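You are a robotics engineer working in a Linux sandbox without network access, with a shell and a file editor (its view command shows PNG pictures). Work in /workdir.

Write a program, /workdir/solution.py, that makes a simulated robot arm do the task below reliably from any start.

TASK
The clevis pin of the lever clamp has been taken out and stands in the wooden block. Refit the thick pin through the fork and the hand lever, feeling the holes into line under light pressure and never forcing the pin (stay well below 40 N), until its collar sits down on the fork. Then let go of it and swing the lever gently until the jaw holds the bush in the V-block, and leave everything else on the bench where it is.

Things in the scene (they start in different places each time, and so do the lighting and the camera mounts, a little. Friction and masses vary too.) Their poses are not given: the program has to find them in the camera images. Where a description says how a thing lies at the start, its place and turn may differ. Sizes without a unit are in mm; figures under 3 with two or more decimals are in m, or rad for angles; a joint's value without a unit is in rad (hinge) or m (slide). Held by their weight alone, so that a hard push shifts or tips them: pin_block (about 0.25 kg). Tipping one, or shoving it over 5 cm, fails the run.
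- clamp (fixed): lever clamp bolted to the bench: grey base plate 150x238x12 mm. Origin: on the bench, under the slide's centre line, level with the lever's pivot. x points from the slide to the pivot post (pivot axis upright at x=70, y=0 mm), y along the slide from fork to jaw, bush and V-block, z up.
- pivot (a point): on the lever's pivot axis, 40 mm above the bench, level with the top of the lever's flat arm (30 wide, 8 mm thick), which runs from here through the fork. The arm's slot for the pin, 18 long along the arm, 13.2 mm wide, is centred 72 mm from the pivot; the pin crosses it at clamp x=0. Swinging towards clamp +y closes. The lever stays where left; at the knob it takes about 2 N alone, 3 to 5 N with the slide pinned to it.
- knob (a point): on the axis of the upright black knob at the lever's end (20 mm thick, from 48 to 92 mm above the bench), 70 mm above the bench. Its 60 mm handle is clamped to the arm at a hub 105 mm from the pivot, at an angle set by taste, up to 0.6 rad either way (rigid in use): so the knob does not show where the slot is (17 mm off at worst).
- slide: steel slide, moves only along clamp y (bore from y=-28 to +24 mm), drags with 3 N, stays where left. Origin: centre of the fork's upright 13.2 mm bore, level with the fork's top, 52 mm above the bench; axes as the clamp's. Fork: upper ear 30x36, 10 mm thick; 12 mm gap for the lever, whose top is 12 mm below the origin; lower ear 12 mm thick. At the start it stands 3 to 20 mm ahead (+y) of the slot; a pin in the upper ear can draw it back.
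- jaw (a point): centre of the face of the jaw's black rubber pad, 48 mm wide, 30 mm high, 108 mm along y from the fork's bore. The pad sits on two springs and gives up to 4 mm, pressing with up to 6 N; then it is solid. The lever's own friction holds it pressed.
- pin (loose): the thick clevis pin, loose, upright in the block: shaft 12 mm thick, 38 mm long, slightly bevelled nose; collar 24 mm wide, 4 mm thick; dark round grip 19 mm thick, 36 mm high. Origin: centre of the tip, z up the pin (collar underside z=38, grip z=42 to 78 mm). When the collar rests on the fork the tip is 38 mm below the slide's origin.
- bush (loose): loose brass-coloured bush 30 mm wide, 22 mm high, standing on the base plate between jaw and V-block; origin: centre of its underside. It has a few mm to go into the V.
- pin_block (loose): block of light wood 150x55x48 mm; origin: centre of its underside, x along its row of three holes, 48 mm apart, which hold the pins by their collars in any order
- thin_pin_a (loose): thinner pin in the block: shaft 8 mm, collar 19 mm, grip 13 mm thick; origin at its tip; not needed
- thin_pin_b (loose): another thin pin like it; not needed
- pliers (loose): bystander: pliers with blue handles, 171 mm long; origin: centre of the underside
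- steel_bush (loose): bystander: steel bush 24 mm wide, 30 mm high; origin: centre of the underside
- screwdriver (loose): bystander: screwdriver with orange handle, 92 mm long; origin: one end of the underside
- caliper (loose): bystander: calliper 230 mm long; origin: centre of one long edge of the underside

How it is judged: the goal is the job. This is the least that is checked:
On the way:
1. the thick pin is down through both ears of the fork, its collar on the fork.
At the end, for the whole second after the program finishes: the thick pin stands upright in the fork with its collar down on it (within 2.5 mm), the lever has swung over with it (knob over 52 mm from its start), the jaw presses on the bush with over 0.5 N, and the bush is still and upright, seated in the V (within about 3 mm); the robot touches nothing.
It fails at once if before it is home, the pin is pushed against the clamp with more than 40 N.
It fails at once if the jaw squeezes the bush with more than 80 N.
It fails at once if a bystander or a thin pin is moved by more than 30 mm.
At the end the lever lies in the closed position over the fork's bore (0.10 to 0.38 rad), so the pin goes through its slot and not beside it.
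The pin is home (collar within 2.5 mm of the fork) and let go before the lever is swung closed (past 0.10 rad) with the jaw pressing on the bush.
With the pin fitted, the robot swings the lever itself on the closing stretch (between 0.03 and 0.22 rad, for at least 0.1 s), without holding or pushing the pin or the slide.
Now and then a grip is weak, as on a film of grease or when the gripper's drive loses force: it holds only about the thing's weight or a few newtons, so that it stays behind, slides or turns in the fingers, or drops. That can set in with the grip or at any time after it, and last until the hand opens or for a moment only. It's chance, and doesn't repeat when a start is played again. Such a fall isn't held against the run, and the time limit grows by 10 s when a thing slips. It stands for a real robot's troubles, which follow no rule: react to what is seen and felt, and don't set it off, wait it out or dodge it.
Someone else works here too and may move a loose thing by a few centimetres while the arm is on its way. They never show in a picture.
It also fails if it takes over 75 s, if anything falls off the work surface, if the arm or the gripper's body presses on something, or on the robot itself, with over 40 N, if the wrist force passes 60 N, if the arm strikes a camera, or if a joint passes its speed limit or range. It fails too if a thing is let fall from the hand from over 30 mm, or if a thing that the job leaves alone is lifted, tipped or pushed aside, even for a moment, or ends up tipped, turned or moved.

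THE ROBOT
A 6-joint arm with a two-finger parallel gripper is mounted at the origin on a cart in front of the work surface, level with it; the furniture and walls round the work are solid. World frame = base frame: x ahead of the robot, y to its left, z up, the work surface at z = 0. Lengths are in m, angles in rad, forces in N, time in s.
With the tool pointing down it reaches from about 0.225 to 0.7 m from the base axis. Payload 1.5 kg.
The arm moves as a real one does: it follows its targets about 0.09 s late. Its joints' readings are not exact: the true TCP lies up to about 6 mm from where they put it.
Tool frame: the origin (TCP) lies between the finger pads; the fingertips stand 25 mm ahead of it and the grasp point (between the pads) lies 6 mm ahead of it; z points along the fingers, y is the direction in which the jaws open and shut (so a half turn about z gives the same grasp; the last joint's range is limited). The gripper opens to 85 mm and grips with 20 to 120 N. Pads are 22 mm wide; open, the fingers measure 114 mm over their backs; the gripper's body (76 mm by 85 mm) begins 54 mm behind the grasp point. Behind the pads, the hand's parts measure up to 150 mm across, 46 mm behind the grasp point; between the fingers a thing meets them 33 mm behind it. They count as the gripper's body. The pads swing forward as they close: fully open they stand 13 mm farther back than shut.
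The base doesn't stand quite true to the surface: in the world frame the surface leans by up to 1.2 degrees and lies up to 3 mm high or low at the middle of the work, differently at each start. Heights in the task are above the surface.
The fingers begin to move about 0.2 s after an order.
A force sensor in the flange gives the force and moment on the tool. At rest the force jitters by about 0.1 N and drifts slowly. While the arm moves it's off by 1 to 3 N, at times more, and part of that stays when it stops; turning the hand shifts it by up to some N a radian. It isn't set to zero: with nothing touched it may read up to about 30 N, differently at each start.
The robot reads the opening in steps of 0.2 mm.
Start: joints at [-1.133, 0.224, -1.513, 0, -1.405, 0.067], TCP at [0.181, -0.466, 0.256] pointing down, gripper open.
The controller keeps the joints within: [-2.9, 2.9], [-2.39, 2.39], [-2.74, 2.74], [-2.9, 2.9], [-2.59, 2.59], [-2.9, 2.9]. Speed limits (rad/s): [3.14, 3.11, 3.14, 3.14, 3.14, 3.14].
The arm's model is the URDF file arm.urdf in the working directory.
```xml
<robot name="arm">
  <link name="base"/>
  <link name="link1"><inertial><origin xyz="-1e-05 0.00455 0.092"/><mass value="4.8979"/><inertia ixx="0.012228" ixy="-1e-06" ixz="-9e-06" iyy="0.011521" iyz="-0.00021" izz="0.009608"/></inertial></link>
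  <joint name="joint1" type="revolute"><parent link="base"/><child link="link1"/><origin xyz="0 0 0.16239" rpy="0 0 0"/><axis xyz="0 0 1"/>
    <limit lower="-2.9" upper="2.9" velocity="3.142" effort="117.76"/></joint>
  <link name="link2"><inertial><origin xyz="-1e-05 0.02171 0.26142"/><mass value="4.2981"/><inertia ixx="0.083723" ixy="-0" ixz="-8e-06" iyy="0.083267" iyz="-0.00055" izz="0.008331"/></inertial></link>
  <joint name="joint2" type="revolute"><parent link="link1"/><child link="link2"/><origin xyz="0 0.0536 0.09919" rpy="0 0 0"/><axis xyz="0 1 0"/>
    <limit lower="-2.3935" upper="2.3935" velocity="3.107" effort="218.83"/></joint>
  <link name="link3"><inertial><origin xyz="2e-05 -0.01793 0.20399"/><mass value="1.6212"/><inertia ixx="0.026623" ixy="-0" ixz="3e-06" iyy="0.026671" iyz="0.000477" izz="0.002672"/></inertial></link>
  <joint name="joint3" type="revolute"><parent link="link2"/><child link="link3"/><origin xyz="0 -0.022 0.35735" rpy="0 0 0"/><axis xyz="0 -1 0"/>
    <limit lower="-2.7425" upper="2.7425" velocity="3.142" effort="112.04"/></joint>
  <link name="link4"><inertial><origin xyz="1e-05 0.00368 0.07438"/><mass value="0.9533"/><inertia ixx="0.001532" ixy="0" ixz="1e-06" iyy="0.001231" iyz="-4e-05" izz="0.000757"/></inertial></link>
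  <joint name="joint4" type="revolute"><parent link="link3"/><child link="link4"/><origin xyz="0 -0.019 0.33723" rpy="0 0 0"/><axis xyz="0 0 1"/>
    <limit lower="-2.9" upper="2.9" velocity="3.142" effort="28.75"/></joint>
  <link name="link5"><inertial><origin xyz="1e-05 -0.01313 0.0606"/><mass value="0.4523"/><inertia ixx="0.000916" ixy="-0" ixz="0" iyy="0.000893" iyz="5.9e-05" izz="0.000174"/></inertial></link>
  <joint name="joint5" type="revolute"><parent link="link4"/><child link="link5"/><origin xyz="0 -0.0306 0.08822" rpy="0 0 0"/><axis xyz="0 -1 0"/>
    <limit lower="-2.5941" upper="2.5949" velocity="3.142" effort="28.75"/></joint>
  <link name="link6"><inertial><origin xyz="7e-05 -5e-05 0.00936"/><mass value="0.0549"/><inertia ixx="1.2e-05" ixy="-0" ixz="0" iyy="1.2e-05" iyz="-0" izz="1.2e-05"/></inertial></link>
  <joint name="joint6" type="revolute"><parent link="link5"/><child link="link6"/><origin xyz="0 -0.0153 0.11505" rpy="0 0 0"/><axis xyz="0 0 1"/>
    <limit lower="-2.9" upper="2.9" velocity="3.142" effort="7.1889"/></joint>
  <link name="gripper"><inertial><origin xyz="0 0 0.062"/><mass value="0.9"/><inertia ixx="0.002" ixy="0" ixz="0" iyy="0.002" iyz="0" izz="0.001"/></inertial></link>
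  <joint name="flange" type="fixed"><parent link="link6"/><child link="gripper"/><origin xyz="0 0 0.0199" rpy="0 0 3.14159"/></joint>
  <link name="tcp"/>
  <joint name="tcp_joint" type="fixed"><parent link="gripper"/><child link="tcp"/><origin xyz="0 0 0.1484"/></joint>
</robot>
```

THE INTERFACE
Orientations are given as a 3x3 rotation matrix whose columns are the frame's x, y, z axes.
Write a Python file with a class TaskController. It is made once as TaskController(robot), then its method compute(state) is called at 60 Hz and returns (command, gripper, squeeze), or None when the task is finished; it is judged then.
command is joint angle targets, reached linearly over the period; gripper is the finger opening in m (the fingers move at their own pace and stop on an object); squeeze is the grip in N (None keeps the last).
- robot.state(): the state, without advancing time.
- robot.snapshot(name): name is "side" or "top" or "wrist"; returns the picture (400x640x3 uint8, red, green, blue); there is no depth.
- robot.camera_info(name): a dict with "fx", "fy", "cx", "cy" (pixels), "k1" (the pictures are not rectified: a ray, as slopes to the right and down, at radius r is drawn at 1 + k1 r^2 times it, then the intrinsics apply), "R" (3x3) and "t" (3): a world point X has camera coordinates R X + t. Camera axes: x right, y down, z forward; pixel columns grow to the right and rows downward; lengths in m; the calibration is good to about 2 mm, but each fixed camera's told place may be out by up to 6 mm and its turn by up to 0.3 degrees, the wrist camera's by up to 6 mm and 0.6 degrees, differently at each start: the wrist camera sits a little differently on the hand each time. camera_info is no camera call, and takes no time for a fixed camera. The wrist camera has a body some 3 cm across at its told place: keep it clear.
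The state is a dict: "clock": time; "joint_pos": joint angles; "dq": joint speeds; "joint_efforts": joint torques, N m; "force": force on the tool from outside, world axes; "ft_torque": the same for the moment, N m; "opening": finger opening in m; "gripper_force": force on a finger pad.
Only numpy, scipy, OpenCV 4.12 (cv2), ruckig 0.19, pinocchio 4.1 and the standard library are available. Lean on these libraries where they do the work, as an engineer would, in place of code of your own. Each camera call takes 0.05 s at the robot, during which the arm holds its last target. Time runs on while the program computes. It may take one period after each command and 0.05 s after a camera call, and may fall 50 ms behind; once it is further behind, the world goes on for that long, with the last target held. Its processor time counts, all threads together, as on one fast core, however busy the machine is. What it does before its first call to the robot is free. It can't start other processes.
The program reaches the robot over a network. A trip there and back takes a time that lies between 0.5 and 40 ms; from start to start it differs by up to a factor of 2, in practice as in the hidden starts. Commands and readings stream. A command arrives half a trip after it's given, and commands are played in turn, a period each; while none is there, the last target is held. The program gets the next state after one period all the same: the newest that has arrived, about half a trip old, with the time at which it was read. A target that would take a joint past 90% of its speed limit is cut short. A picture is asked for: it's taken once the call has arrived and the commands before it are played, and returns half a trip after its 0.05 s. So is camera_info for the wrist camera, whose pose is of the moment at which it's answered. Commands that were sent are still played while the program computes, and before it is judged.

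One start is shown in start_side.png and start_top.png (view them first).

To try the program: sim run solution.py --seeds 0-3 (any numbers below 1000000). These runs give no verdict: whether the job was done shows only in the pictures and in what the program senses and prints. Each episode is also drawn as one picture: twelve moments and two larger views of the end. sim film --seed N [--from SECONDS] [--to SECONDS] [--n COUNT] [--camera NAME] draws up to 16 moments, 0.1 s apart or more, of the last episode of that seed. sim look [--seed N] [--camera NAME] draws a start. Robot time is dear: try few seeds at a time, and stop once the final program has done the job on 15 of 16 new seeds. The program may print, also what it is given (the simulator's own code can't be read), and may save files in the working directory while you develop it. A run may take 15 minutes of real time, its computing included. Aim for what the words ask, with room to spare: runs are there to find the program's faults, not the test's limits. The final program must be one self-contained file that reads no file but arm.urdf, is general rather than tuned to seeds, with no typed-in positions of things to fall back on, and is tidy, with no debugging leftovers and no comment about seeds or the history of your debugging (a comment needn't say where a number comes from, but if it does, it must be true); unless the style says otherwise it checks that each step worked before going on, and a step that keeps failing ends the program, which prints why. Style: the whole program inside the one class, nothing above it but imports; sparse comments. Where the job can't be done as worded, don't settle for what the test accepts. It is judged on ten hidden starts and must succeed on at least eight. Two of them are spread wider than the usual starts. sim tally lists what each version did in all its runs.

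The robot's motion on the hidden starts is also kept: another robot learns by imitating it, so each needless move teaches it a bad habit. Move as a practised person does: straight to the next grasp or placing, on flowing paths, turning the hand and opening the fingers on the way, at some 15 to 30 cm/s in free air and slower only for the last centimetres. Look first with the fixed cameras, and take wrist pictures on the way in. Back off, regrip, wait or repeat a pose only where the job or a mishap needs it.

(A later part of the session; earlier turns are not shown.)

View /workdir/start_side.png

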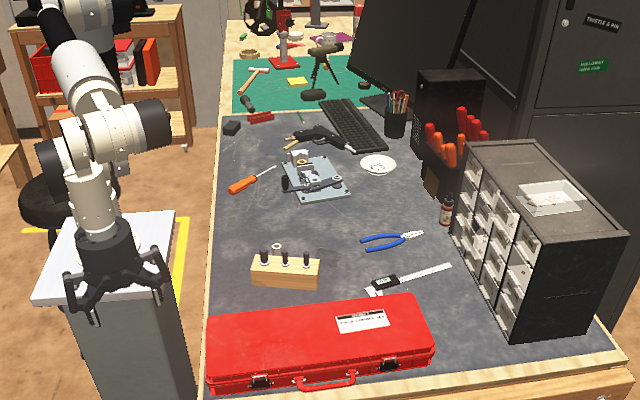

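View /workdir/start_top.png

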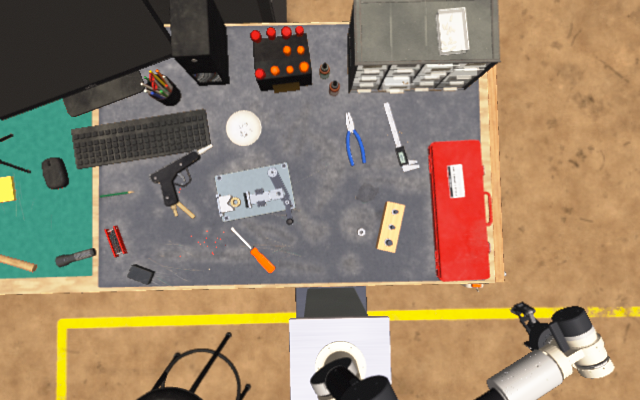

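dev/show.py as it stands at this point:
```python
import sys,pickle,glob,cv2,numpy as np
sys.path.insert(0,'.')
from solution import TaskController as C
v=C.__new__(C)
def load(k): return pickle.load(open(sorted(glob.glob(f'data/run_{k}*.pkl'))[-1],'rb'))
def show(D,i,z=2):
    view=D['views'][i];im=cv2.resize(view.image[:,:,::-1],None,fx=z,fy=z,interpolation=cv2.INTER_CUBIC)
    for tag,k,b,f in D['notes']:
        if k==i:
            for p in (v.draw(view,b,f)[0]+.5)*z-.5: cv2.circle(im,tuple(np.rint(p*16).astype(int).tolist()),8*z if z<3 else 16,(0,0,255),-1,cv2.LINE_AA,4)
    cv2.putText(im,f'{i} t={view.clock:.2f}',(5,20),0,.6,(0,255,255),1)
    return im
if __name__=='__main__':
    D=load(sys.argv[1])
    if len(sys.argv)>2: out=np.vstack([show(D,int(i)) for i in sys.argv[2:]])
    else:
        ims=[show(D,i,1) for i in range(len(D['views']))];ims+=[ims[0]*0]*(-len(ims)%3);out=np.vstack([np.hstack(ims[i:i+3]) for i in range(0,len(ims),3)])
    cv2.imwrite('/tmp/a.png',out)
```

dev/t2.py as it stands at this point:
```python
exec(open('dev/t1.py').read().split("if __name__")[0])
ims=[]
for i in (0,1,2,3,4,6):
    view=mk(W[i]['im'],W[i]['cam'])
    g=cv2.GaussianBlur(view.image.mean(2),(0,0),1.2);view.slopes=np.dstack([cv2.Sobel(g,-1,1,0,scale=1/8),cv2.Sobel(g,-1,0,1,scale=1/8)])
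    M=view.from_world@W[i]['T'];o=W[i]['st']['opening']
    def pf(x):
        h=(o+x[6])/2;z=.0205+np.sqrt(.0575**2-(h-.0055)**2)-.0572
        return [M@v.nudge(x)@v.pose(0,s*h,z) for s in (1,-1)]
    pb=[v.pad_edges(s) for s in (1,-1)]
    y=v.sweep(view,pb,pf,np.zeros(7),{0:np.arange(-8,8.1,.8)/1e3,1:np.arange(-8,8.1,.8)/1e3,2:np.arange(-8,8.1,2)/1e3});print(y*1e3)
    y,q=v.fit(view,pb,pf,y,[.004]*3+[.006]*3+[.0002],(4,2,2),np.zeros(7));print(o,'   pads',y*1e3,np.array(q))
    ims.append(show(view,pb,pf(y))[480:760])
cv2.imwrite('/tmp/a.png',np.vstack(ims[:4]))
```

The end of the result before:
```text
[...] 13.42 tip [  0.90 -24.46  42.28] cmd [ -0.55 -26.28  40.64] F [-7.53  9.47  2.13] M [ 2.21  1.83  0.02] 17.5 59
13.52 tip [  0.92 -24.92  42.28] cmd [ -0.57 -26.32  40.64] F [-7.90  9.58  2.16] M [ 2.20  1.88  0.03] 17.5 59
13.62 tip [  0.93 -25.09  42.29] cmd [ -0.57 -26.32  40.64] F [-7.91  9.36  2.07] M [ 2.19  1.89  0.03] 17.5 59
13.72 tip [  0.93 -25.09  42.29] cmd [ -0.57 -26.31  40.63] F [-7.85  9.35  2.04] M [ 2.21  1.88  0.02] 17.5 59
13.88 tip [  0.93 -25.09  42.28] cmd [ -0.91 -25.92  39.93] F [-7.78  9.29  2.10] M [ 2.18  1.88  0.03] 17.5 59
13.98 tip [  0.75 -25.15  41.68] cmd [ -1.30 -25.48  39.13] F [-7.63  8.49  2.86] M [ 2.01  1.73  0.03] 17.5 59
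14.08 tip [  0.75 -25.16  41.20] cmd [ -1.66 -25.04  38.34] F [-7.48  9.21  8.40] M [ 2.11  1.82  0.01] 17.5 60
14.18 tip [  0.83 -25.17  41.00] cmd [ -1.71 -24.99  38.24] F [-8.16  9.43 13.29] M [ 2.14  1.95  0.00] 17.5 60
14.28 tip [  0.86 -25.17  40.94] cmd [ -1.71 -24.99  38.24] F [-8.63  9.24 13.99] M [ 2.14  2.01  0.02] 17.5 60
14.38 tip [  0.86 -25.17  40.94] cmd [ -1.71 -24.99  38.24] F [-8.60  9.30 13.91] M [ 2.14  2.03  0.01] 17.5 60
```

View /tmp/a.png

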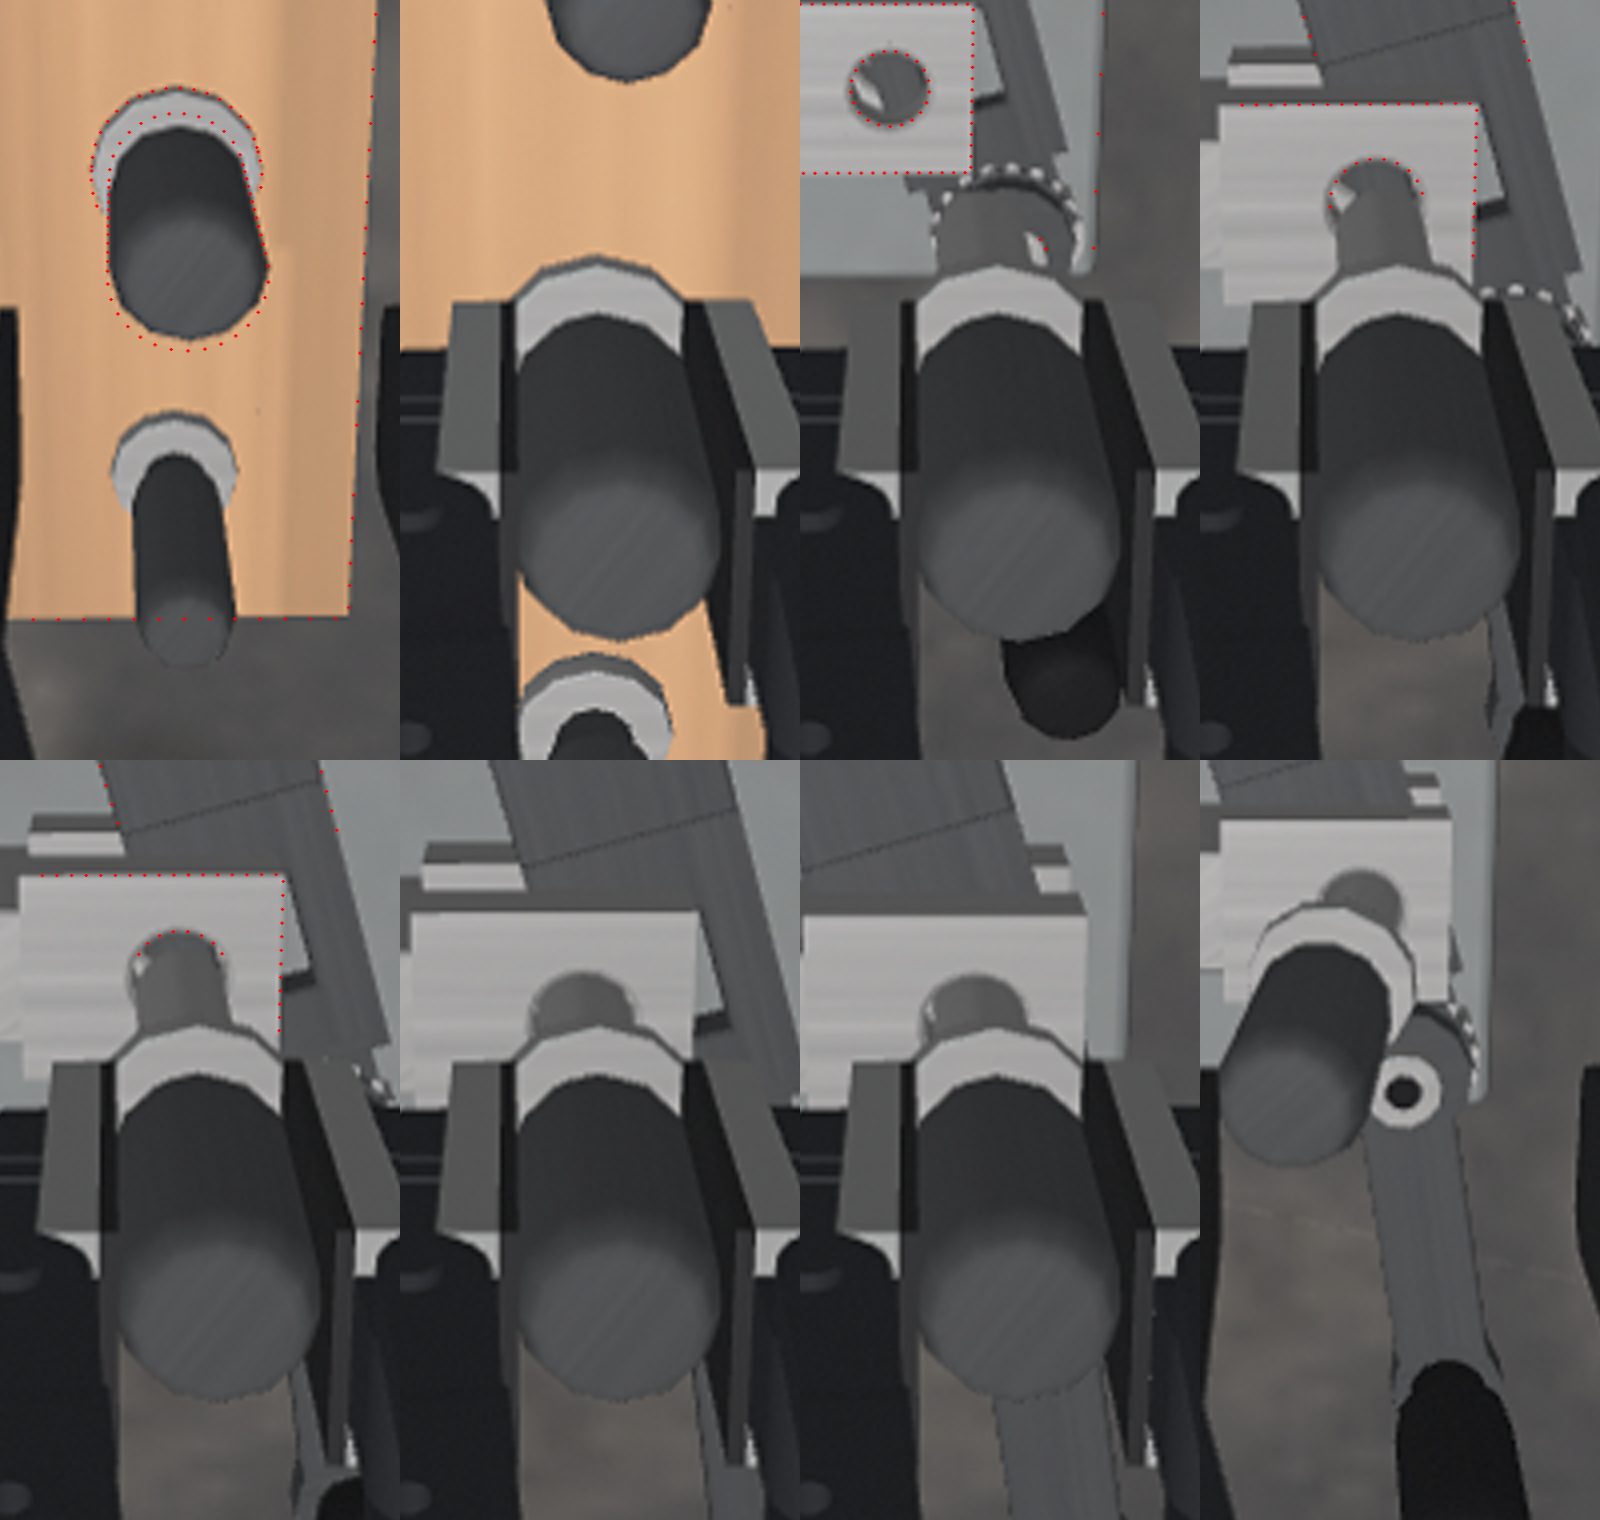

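```bash
cd /workdir; cat > dev/plot.py <<'E'
import cv2,numpy as np
def plot(panels,t,fn='/tmp/a.png',W=1500,H=230):
    out=[]
    for name,ys in panels:
        ys=np.array(ys);ys=ys.reshape(len(t),-1);im=np.full((H,W,3),255,'u1');lo,hi=ys.min(),ys.max()+1e-9
        X=lambda t_:60+(t_-t[0])/(t[-1]-t[0])*(W-70);Y=lambda y:H-15-(y-lo)/(hi-lo)*(H-30)
        for g in np.arange(np.ceil(t[0]),t[-1]): cv2.line(im,(int(X(g)),0),(int(X(g)),H),(225,)*3);cv2.putText(im,f'{g:.0f}',(int(X(g)),H-2),0,.4,(0,0,0))
        for g in np.linspace(lo,hi,5): cv2.line(im,(60,int(Y(g))),(W,int(Y(g))),(225,)*3);cv2.putText(im,f'{g:.2f}',(0,int(Y(g))+4),0,.4,(0,0,0))
        if lo<0<hi: cv2.line(im,(60,int(Y(0))),(W,int(Y(0))),(150,)*3)
        for y,c in zip(ys.T,[(0,0,220),(0,160,0),(220,0,0),(0,160,220),(200,0,200),(150,150,0)]): cv2.polylines(im,[np.c_[X(t),Y(y)].astype('i4')],False,c,1,cv2.LINE_AA)
        cv2.putText(im,name,(70,14),0,.5,(0,0,0));out.append(im)
    cv2.imwrite(fn,np.vstack(out))
E
cat > dev/j.py <<'E'
import sys;sys.path.insert(0,'dev')
from show import *;from plot import plot
import pinocchio as pin
D=load(sys.argv[1]);L=D['log'];m=pin.buildModelFromUrdf('arm.urdf');d=m.createData()
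t=np.array([l['st']['clock'] for l in L]);q=np.array([l['st']['joint_pos'] for l in L]);c=np.array([l['q'] for l in L]);e=np.array([l['st']['joint_efforts'] for l in L]);dq=np.array([l['st']['dq'] for l in L])
g=np.array([pin.computeGeneralizedGravity(m,d,x).copy() for x in q])
cd=np.array([np.interp(t-.105,t,c[:,j]) for j in range(6)]).T
P=[]
for j in (0,1,2,4): P+=[(f'j{j+1} err mrad(r) effort-g (g) vel*30 (b)',np.c_[(cd-q)[:,j]*1e3,(e-g)[:,j],np.clip(dq[:,j]*100,-5,5)])]
plot(P,t,H=330)
E
python3 dev/j.py 000
```

View /tmp/a.png

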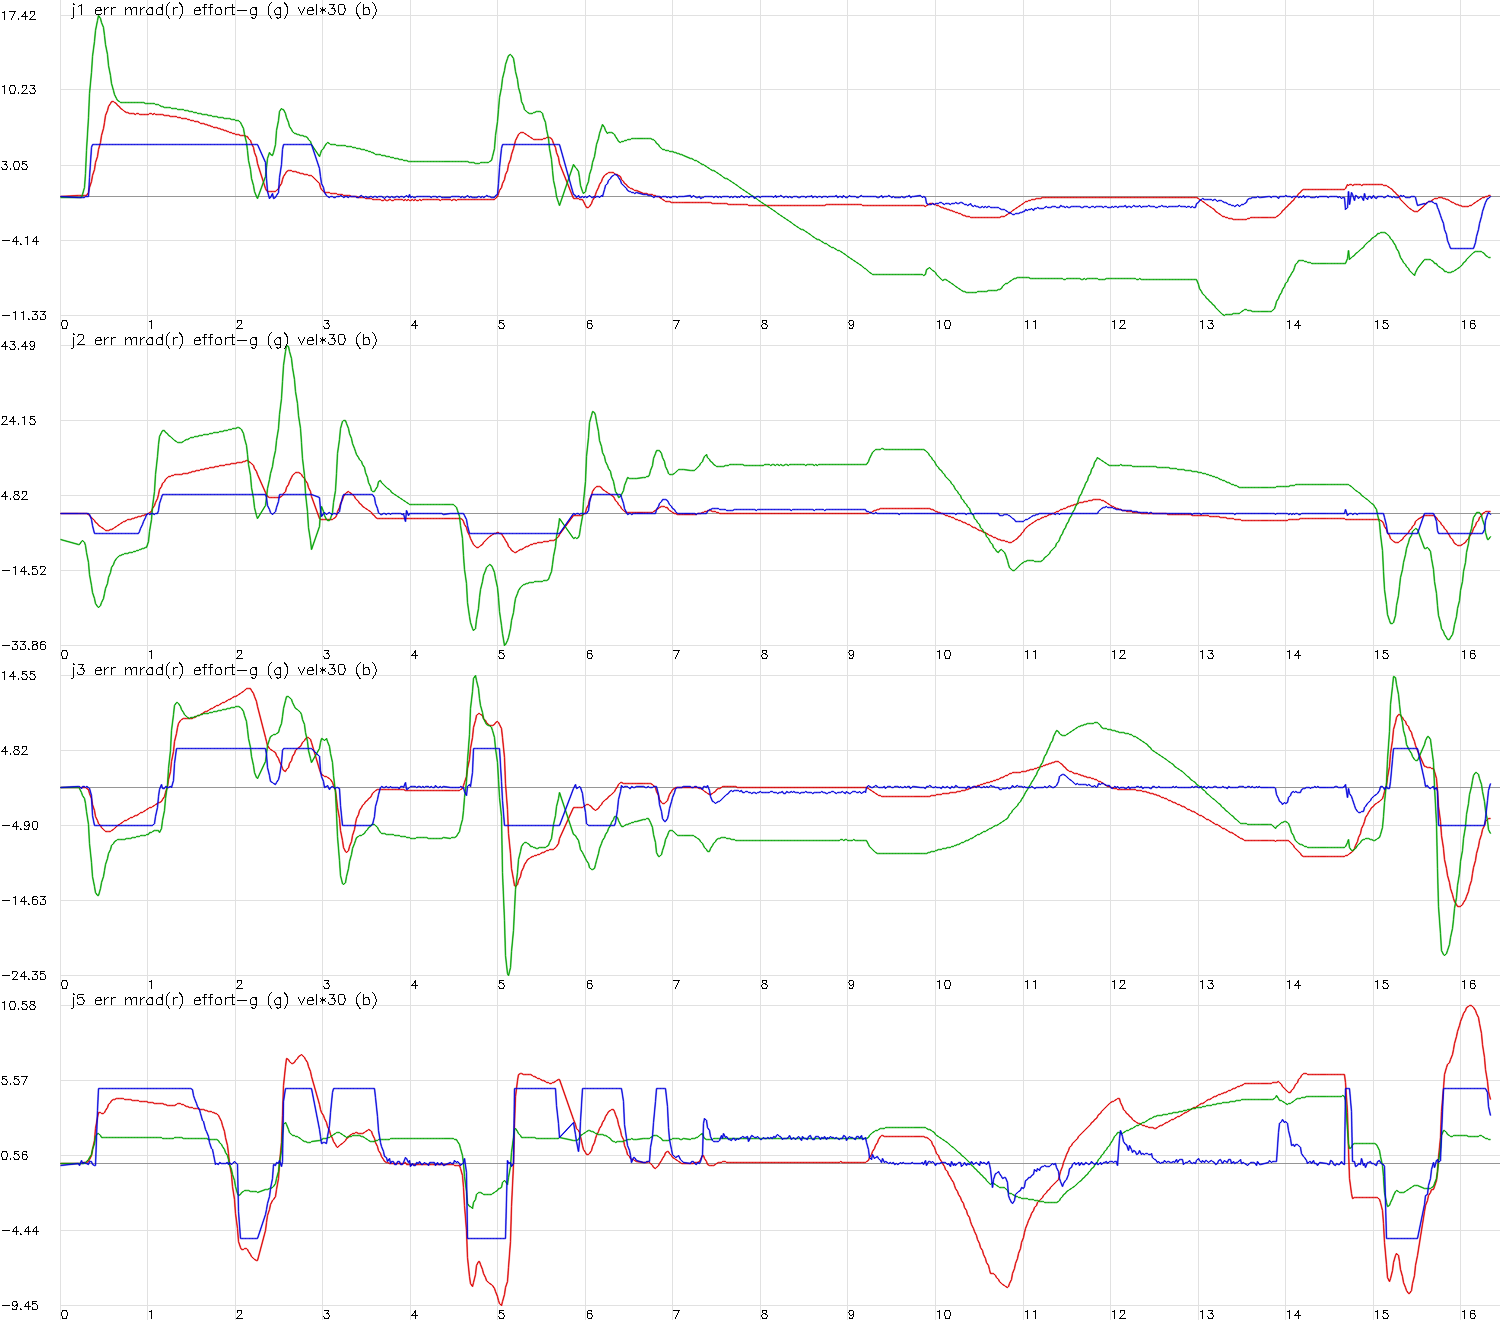

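```bash
cd /workdir; cat > dev/id.py <<'E'
import sys;sys.path.insert(0,'dev')
from show import *;from plot import plot
import pinocchio as pin
from scipy.signal import lfilter
from scipy.optimize import least_squares
np.set_printoptions(precision=4,suppress=True,linewidth=200)
D=load(sys.argv[1]);L=D['log'];m=pin.buildModelFromUrdf('arm.urdf');d=m.createData()
t=np.array([l['st']['clock'] for l in L]);q=np.array([l['st']['joint_pos'] for l in L]);c=np.array([l['q'] for l in L]);e=np.array([l['st']['joint_efforts'] for l in L]);dq=np.array([l['st']['dq'] for l in L])
g=np.array([pin.computeGeneralizedGravity(m,d,x).copy() for x in q])
# a command issued after a picture leaves at the next state's time minus a period
ti=np.r_[t[1:]-1/60,t[-1]];ti=np.maximum.accumulate(ti)
T=np.arange(0,t[-1],.001);P=[]
from scipy.interpolate import CubicHermiteSpline as H
ok=np.r_[True,np.diff(t)>1e-4];sp=H(t[ok],q[ok],dq[ok]);Q=sp(T);V=sp(T,1)
for j in (0,1,2,4,5):
    C=np.interp(T,np.c_[ti,ti+1/60-1e-5].ravel(),np.c_[np.r_[c[0,j],c[:-1,j]],c[:,j]].ravel())
    def cols(p,mode):
        r=np.interp(T-p[0],T,C);a=1-np.exp(-.001/abs(p[1]));r=lfilter([a],[1,a-1],r-r[0])+r[0];rv=np.gradient(r,T);E=r-Q[:,j]
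        mv=np.abs(np.gradient(np.interp(T-p[0],T,C),T))>mode if mode>=0 else np.abs(E)>-mode
        A=np.c_[E,rv-V[:,j],V[:,j],np.cumsum(E*mv)*.001,np.gradient(rv,T)]
        A=np.array([np.interp(t,T,x) for x in A.T]).T;y=(e-g)[:,j]
        k=6;good=(t[k:]-t[:-k])<.11
        dA=(A[k:]-A[:-k])[good];dy=(y[k:]-y[:-k])[good];w=np.linalg.lstsq(dA,dy,rcond=None)[0];return dA@w-dy,w,A,y
    for mode in (-1e-9,1e-4,1e-3):
        s=least_squares(lambda p:cols(p,mode)[0],[.06,.03],diff_step=1e-2,loss='soft_l1',f_scale=.2);r,w,A,y=cols(s.x,mode);print(j+1,mode,s.x,w,r.std(),np.median(abs(r)))
        if mode==1e-4:P.append((f'j{j+1}',np.c_[y,A@w,y-w[0]*A[:,0]-w[1]*A[:,1]-w[2]*A[:,2]]))
plot(P,t,H=280)
E
python3 dev/id.py 000
```

View /tmp/a.png

```text
1 -1e-09 [0.0202 0.0809] [1685.6743  115.0163    3.0114 2158.5131   -1.8439] 0.32717615774860714 0.1789622769368192
1 0.0001 [0.0648 0.028 ] [1586.1168   88.2701   -6.0008  581.0897    1.9034] 0.36904956931348415 0.19205723222489438
1 0.001 [ 0.0658 -0.0011] [1620.2343   48.1171  -46.6563  101.7571    0.2117] 0.3696692463120962 0.1624796612135304
2 -1e-09 [0.0648 0.0334] [3042.9904  150.3318    6.9365 2698.3212    3.7921] 1.653363784376165 0.5956942430213084
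2 0.0001 [0.065  0.0338] [3037.0276  152.4244    8.7585 2707.2655    3.8149] 1.6661735558306394 0.5651481616904649
2 0.001 [0.0648 0.0323] [3041.1803  145.5447    4.1579 2397.1902    3.7244] 1.6888332423415116 0.5655475331044337
3 -1e-09 [-0.0304  0.0443] [1594.1559  -66.4256 -130.5265  135.6873    1.3919] 0.9620104486493586 0.19162332520187325
3 0.0001 [-0.0297  0.0447] [1595.4977  -65.386  -129.1594  125.0525    1.3131] 0.9664624615482337 0.1850212519976772
3 0.001 [-0.0301  0.0447] [1595.6411  -65.9749 -129.7289  123.0325    1.3457] 0.967113741002889 0.18417790831677783
5 -1e-09 [-0.0313  0.06  ] [383.2948 -17.8758 -24.6263 177.7155   0.5682] 0.21761228521436393 0.08271159835899244
5 0.0001 [-0.0049  0.0571] [382.6985  -9.015  -15.6121 230.8144   0.2102] 0.21755742638720912 0.08440170195392485
5 0.001 [0.024  0.0556] [382.326    1.6149  -5.3203 352.6846   0.0828] 0.21419344909529142 0.11298443695542948
6 -1e-09 [0.0455 0.0523] [266.0403   1.6523   0.5313 331.6458   0.0465] 0.040790104879854384 0.009485319617379714
6 0.0001 [0.0454 0.0523] [260.5812   1.4919   0.5202 323.9394   0.0455] 0.04451099938909134 0.008990200285260574
6 0.001 [0.0457 0.0522] [259.7168   1.4589   0.5479 291.8951   0.0462] 0.04568871258524484 0.00886034990468621
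```

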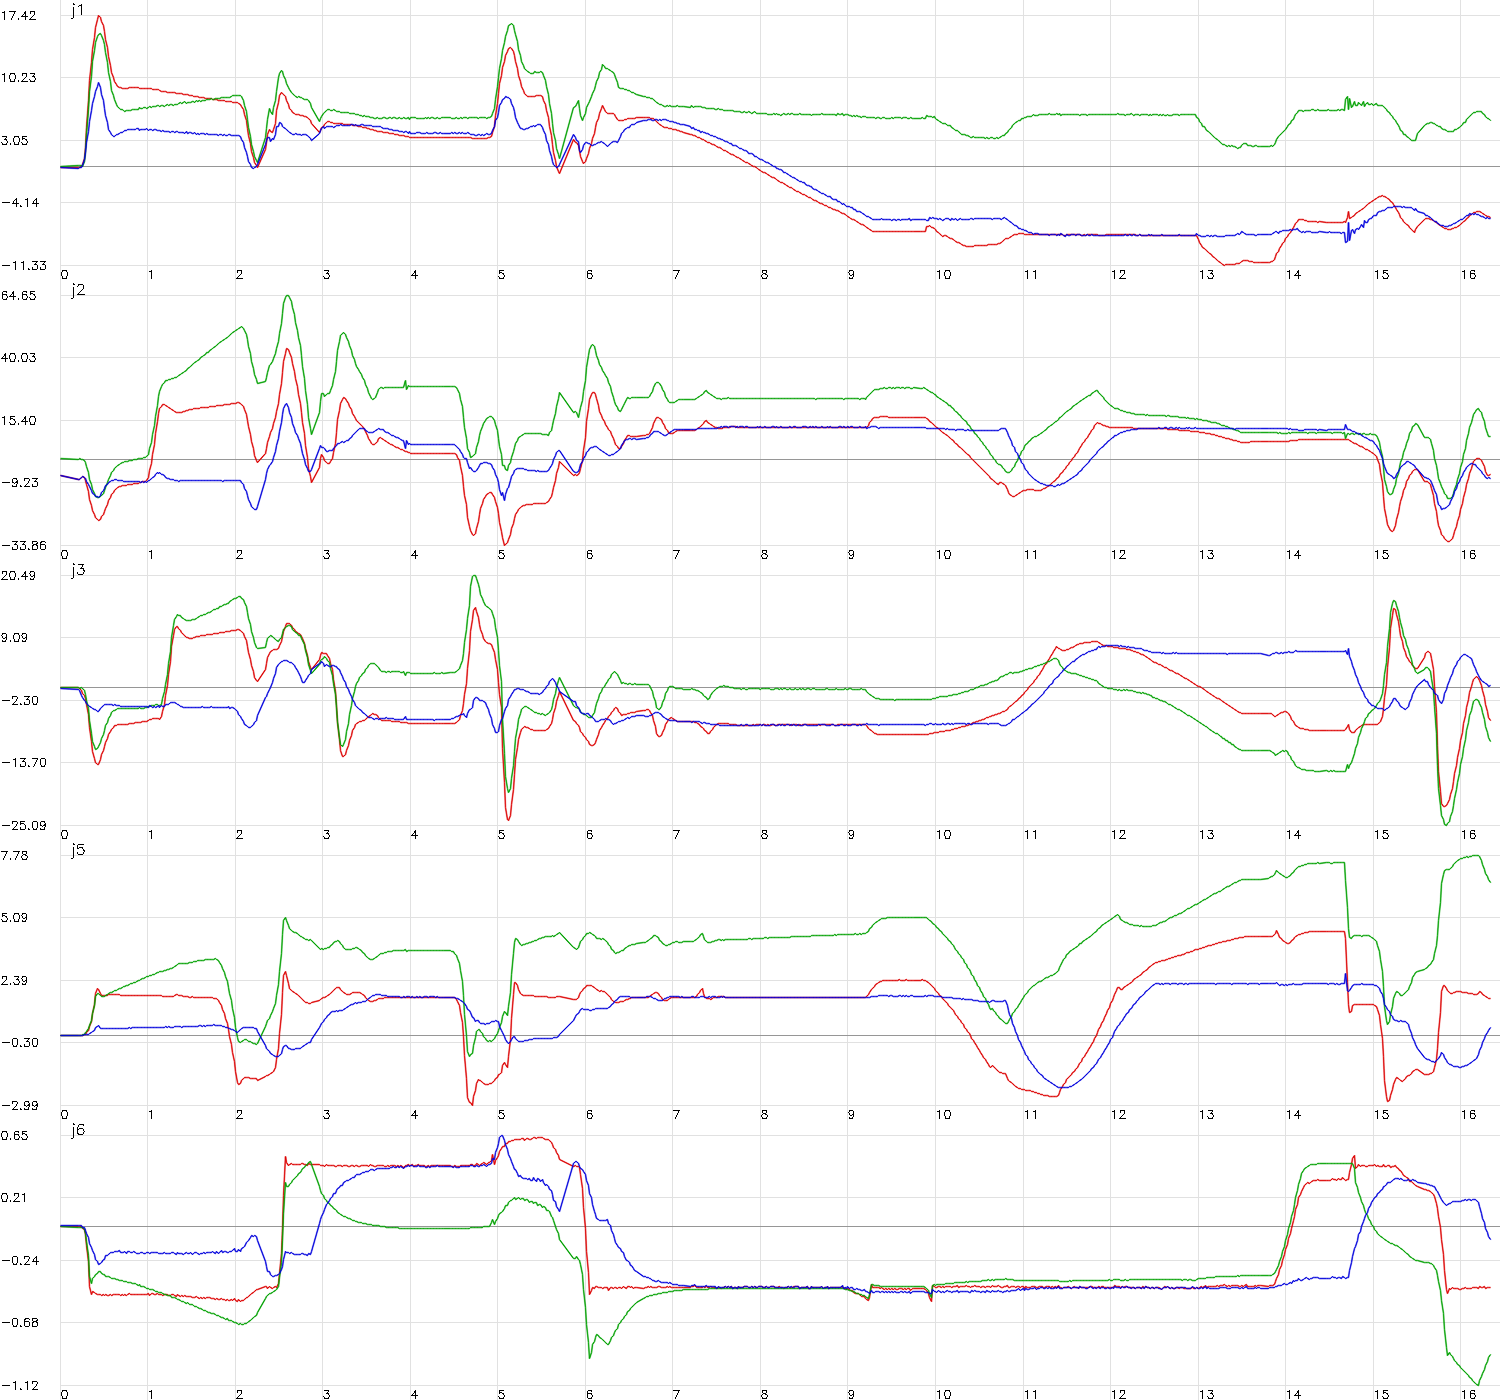

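```bash
cd /workdir; cat > dev/id2.py <<'E'
import sys;sys.path.insert(0,'dev')
from show import *;from plot import plot
import pinocchio as pin
from scipy.signal import lfilter
from scipy.optimize import least_squares
from scipy.interpolate import CubicHermiteSpline as H
np.set_printoptions(precision=4,suppress=True,linewidth=200)
S,L=pickle.load(open('data/p1.pkl','rb'));m=pin.buildModelFromUrdf('arm.urdf');d=m.createData()
t=np.array([l[0]['clock'] for l in L]);q=np.array([l[0]['joint_pos'] for l in L]);c=np.array([l[1] for l in L]);c=np.r_[c[1:],c[-1:]];e=np.array([l[0]['joint_efforts'] for l in L]);dq=np.array([l[0]['dq'] for l in L])
g=np.array([pin.computeGeneralizedGravity(m,d,x).copy() for x in q])
ti=np.r_[t[1:]-1/60,t[-1]];ti=np.maximum.accumulate(ti)
T=np.arange(0,t[-1],.002);P=[]
ok=np.r_[True,np.diff(t)>1e-4];sp=H(t[ok],q[ok],dq[ok]);Q=sp(T);V=sp(T,1)
for j in (0,1,2,4,5):
    C=np.interp(T,np.c_[ti,ti+1/60-1e-5].ravel(),np.c_[np.r_[c[0,j],c[:-1,j]],c[:,j]].ravel())
    def cols(p,mode):
        r=np.interp(T-p[0],T,C);a=1-np.exp(-.002/abs(p[1]));r=lfilter([a],[1,a-1],r-r[0])+r[0];rv=np.gradient(r,T);E=r-Q[:,j]
        s=np.abs(V[:,j]) if mode%2 else np.abs(V).max(1)
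        mv=[1+0*s,1/(1+np.exp(np.clip((s/p[2]-1)*8,-30,30))),1/(1+(s/p[2])**2)][(mode+1)//2]
        A=np.c_[E,rv-V[:,j],V[:,j],np.cumsum(E*mv)*.002,np.gradient(rv,T),1+0*E]
        A=np.array([np.interp(t,T,x) for x in A.T]).T;y=(e-g)[:,j]
        k=10;good=(t[k:]-t[:-k])<.175
        dA=(A[k:]-A[:-k])[good][:,:5];dy=(y[k:]-y[:-k])[good];w=np.linalg.lstsq(dA,dy,rcond=None)[0];return dA@w-dy,w,A,y
    for mode in range(5):
        s=least_squares(lambda p:cols(p,mode)[0],[.06,.03,.1],diff_step=1e-2,x_scale=[.01,.01,.05]);r,w,A,y=cols(s.x,mode);print(j+1,mode,s.x,w,r.std(),np.median(abs(r)))
        if mode==0:P.append((f'j{j+1} effort, I, err*Kp, v',np.c_[y,y-A[:,[0,1,2,4]]@w[[0,1,2,4]],A[:,0]*w[0],dq[:,j]*y.std()*2]))
plot(P,t,H=280)
E
python3 dev/id2.py
```

View /tmp/a.png

```text
1 0 [0.0786 0.0167 0.1   ] [1198.6531  100.2712    2.6668  762.8111    2.6255] 1.123696463798667 0.689400606398977
1 1 [0.0717 0.0683 0.0227] [1331.8553  161.9467   60.798  6512.6788    6.1635] 0.7655846255852787 0.2532156200532788
1 2 [0.0379 0.0564 0.2991] [1689.1895  129.2129   -3.9372 6921.0896   -0.7198] 0.14228532386882117 0.07410932037953877
1 3 [-0.129   0.1228  0.0026] [ 338.3361   -7.1847  -30.4902 7391.8257   -0.6832] 0.45490051585124136 0.13147424592150284
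1 4 [0.0273 0.0678 0.2115] [1613.5242  113.6886   -3.9232 7592.271    -1.0395] 0.3558315311758239 0.16950188050187073
2 0 [0.0555 0.0507 0.1   ] [3117.6046  177.9997   33.0437 3251.3468    4.1418] 2.024084177181155 1.2744965450123267
2 1 [-0.0937  0.0527  0.029 ] [2209.0761 -187.4806 -295.4551 5339.1514    7.6655] 1.531885911856606 0.8579291265174227
2 2 [0.0432 0.0501 0.2842] [ 3317.9321   167.6143   -12.8089 13532.8151    -0.3941] 0.2847349154079089 0.1441814659274332
2 3 [-0.1722  0.0971  0.0093] [1683.6879 -211.2156 -283.971  5837.7753   11.1311] 1.4641444132296022 0.6853045434496206
2 4 [0.0349 0.0548 0.1615] [ 3552.1374   123.0479   -30.8632 16828.9607    -0.8347] 0.7698685961957428 0.3122129920882104
3 0 [-0.0188  0.0864  0.1   ] [1196.1547   20.9112  -28.9307  637.9229   -1.2814] 1.2775389577437675 0.7580852399007609
3 1 [-0.1636  0.151   0.0124] [ 523.9193  -48.2389  -70.43   4271.1408   -1.0834] 0.7316847924578089 0.24700344533715923
3 2 [0.037  0.057  0.2861] [1615.9057   66.061    -5.0977 6754.8105   -0.3895] 0.13694689462682522 0.06549108234389239
3 3 [-0.1799  0.1661 -0.0044] [ 481.1308  -52.7822  -68.697  4513.6674   -0.201 ] 0.7345280431481556 0.29377191051402746
3 4 [0.0266 0.0651 0.188 ] [1585.8012   50.1899   -9.5113 7831.6571   -0.5449] 0.41992916773163147 0.20934444841672292
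5 0 [0.014  0.0543 0.1   ] [306.5843  -2.637   -7.084  173.5077   0.2948] 0.33273234121771617 0.21451565934013417
5 1 [0.022  0.051  2.4622] [307.352   -1.0812  -5.6986 182.3953   0.3461] 0.3337083621633941 0.2179378962497126
5 2 [0.0398 0.0543 0.2947] [ 409.2851    7.9289   -0.9938 1714.9641    0.0209] 0.036941075115223626 0.013585250531192583
5 3 [-0.1529  0.0156 -0.001 ] [ 19.5425  -1.9458  -3.1684 889.5669   0.1164] 0.17482585811893542 0.03940148035871113
5 4 [0.0343 0.0581 0.1912] [ 396.1109    5.4401   -1.7302 1980.6061    0.0163] 0.12127401947169762 0.06017183375572677
6 0 [0.0651 0.0497 0.1   ] [278.5027   1.8503   5.1479 -15.7476   0.1341] 0.07979588479939609 0.023500142783987307
6 1 [0.0459 0.0533 0.1354] [ 241.1925    1.1609    0.6174 1620.0858    0.0611] 0.04284192178149221 0.016298378763612096
6 2 [0.039  0.0552 0.2866] [ 277.6624    0.6194   -0.7661 1245.5811    0.0073] 0.01633305824705447 0.008520671640789419
6 3 [0.0429 0.0544 0.1371] [ 250.9609    0.6462    0.1428 1602.4636    0.0463] 0.03736565211750439 0.014186716319824225
6 4 [0.0419 0.0549 0.1768] [ 241.9412    1.25     -0.0045 1901.0989    0.0284] 0.02680058951477551 0.015176388328254208
```

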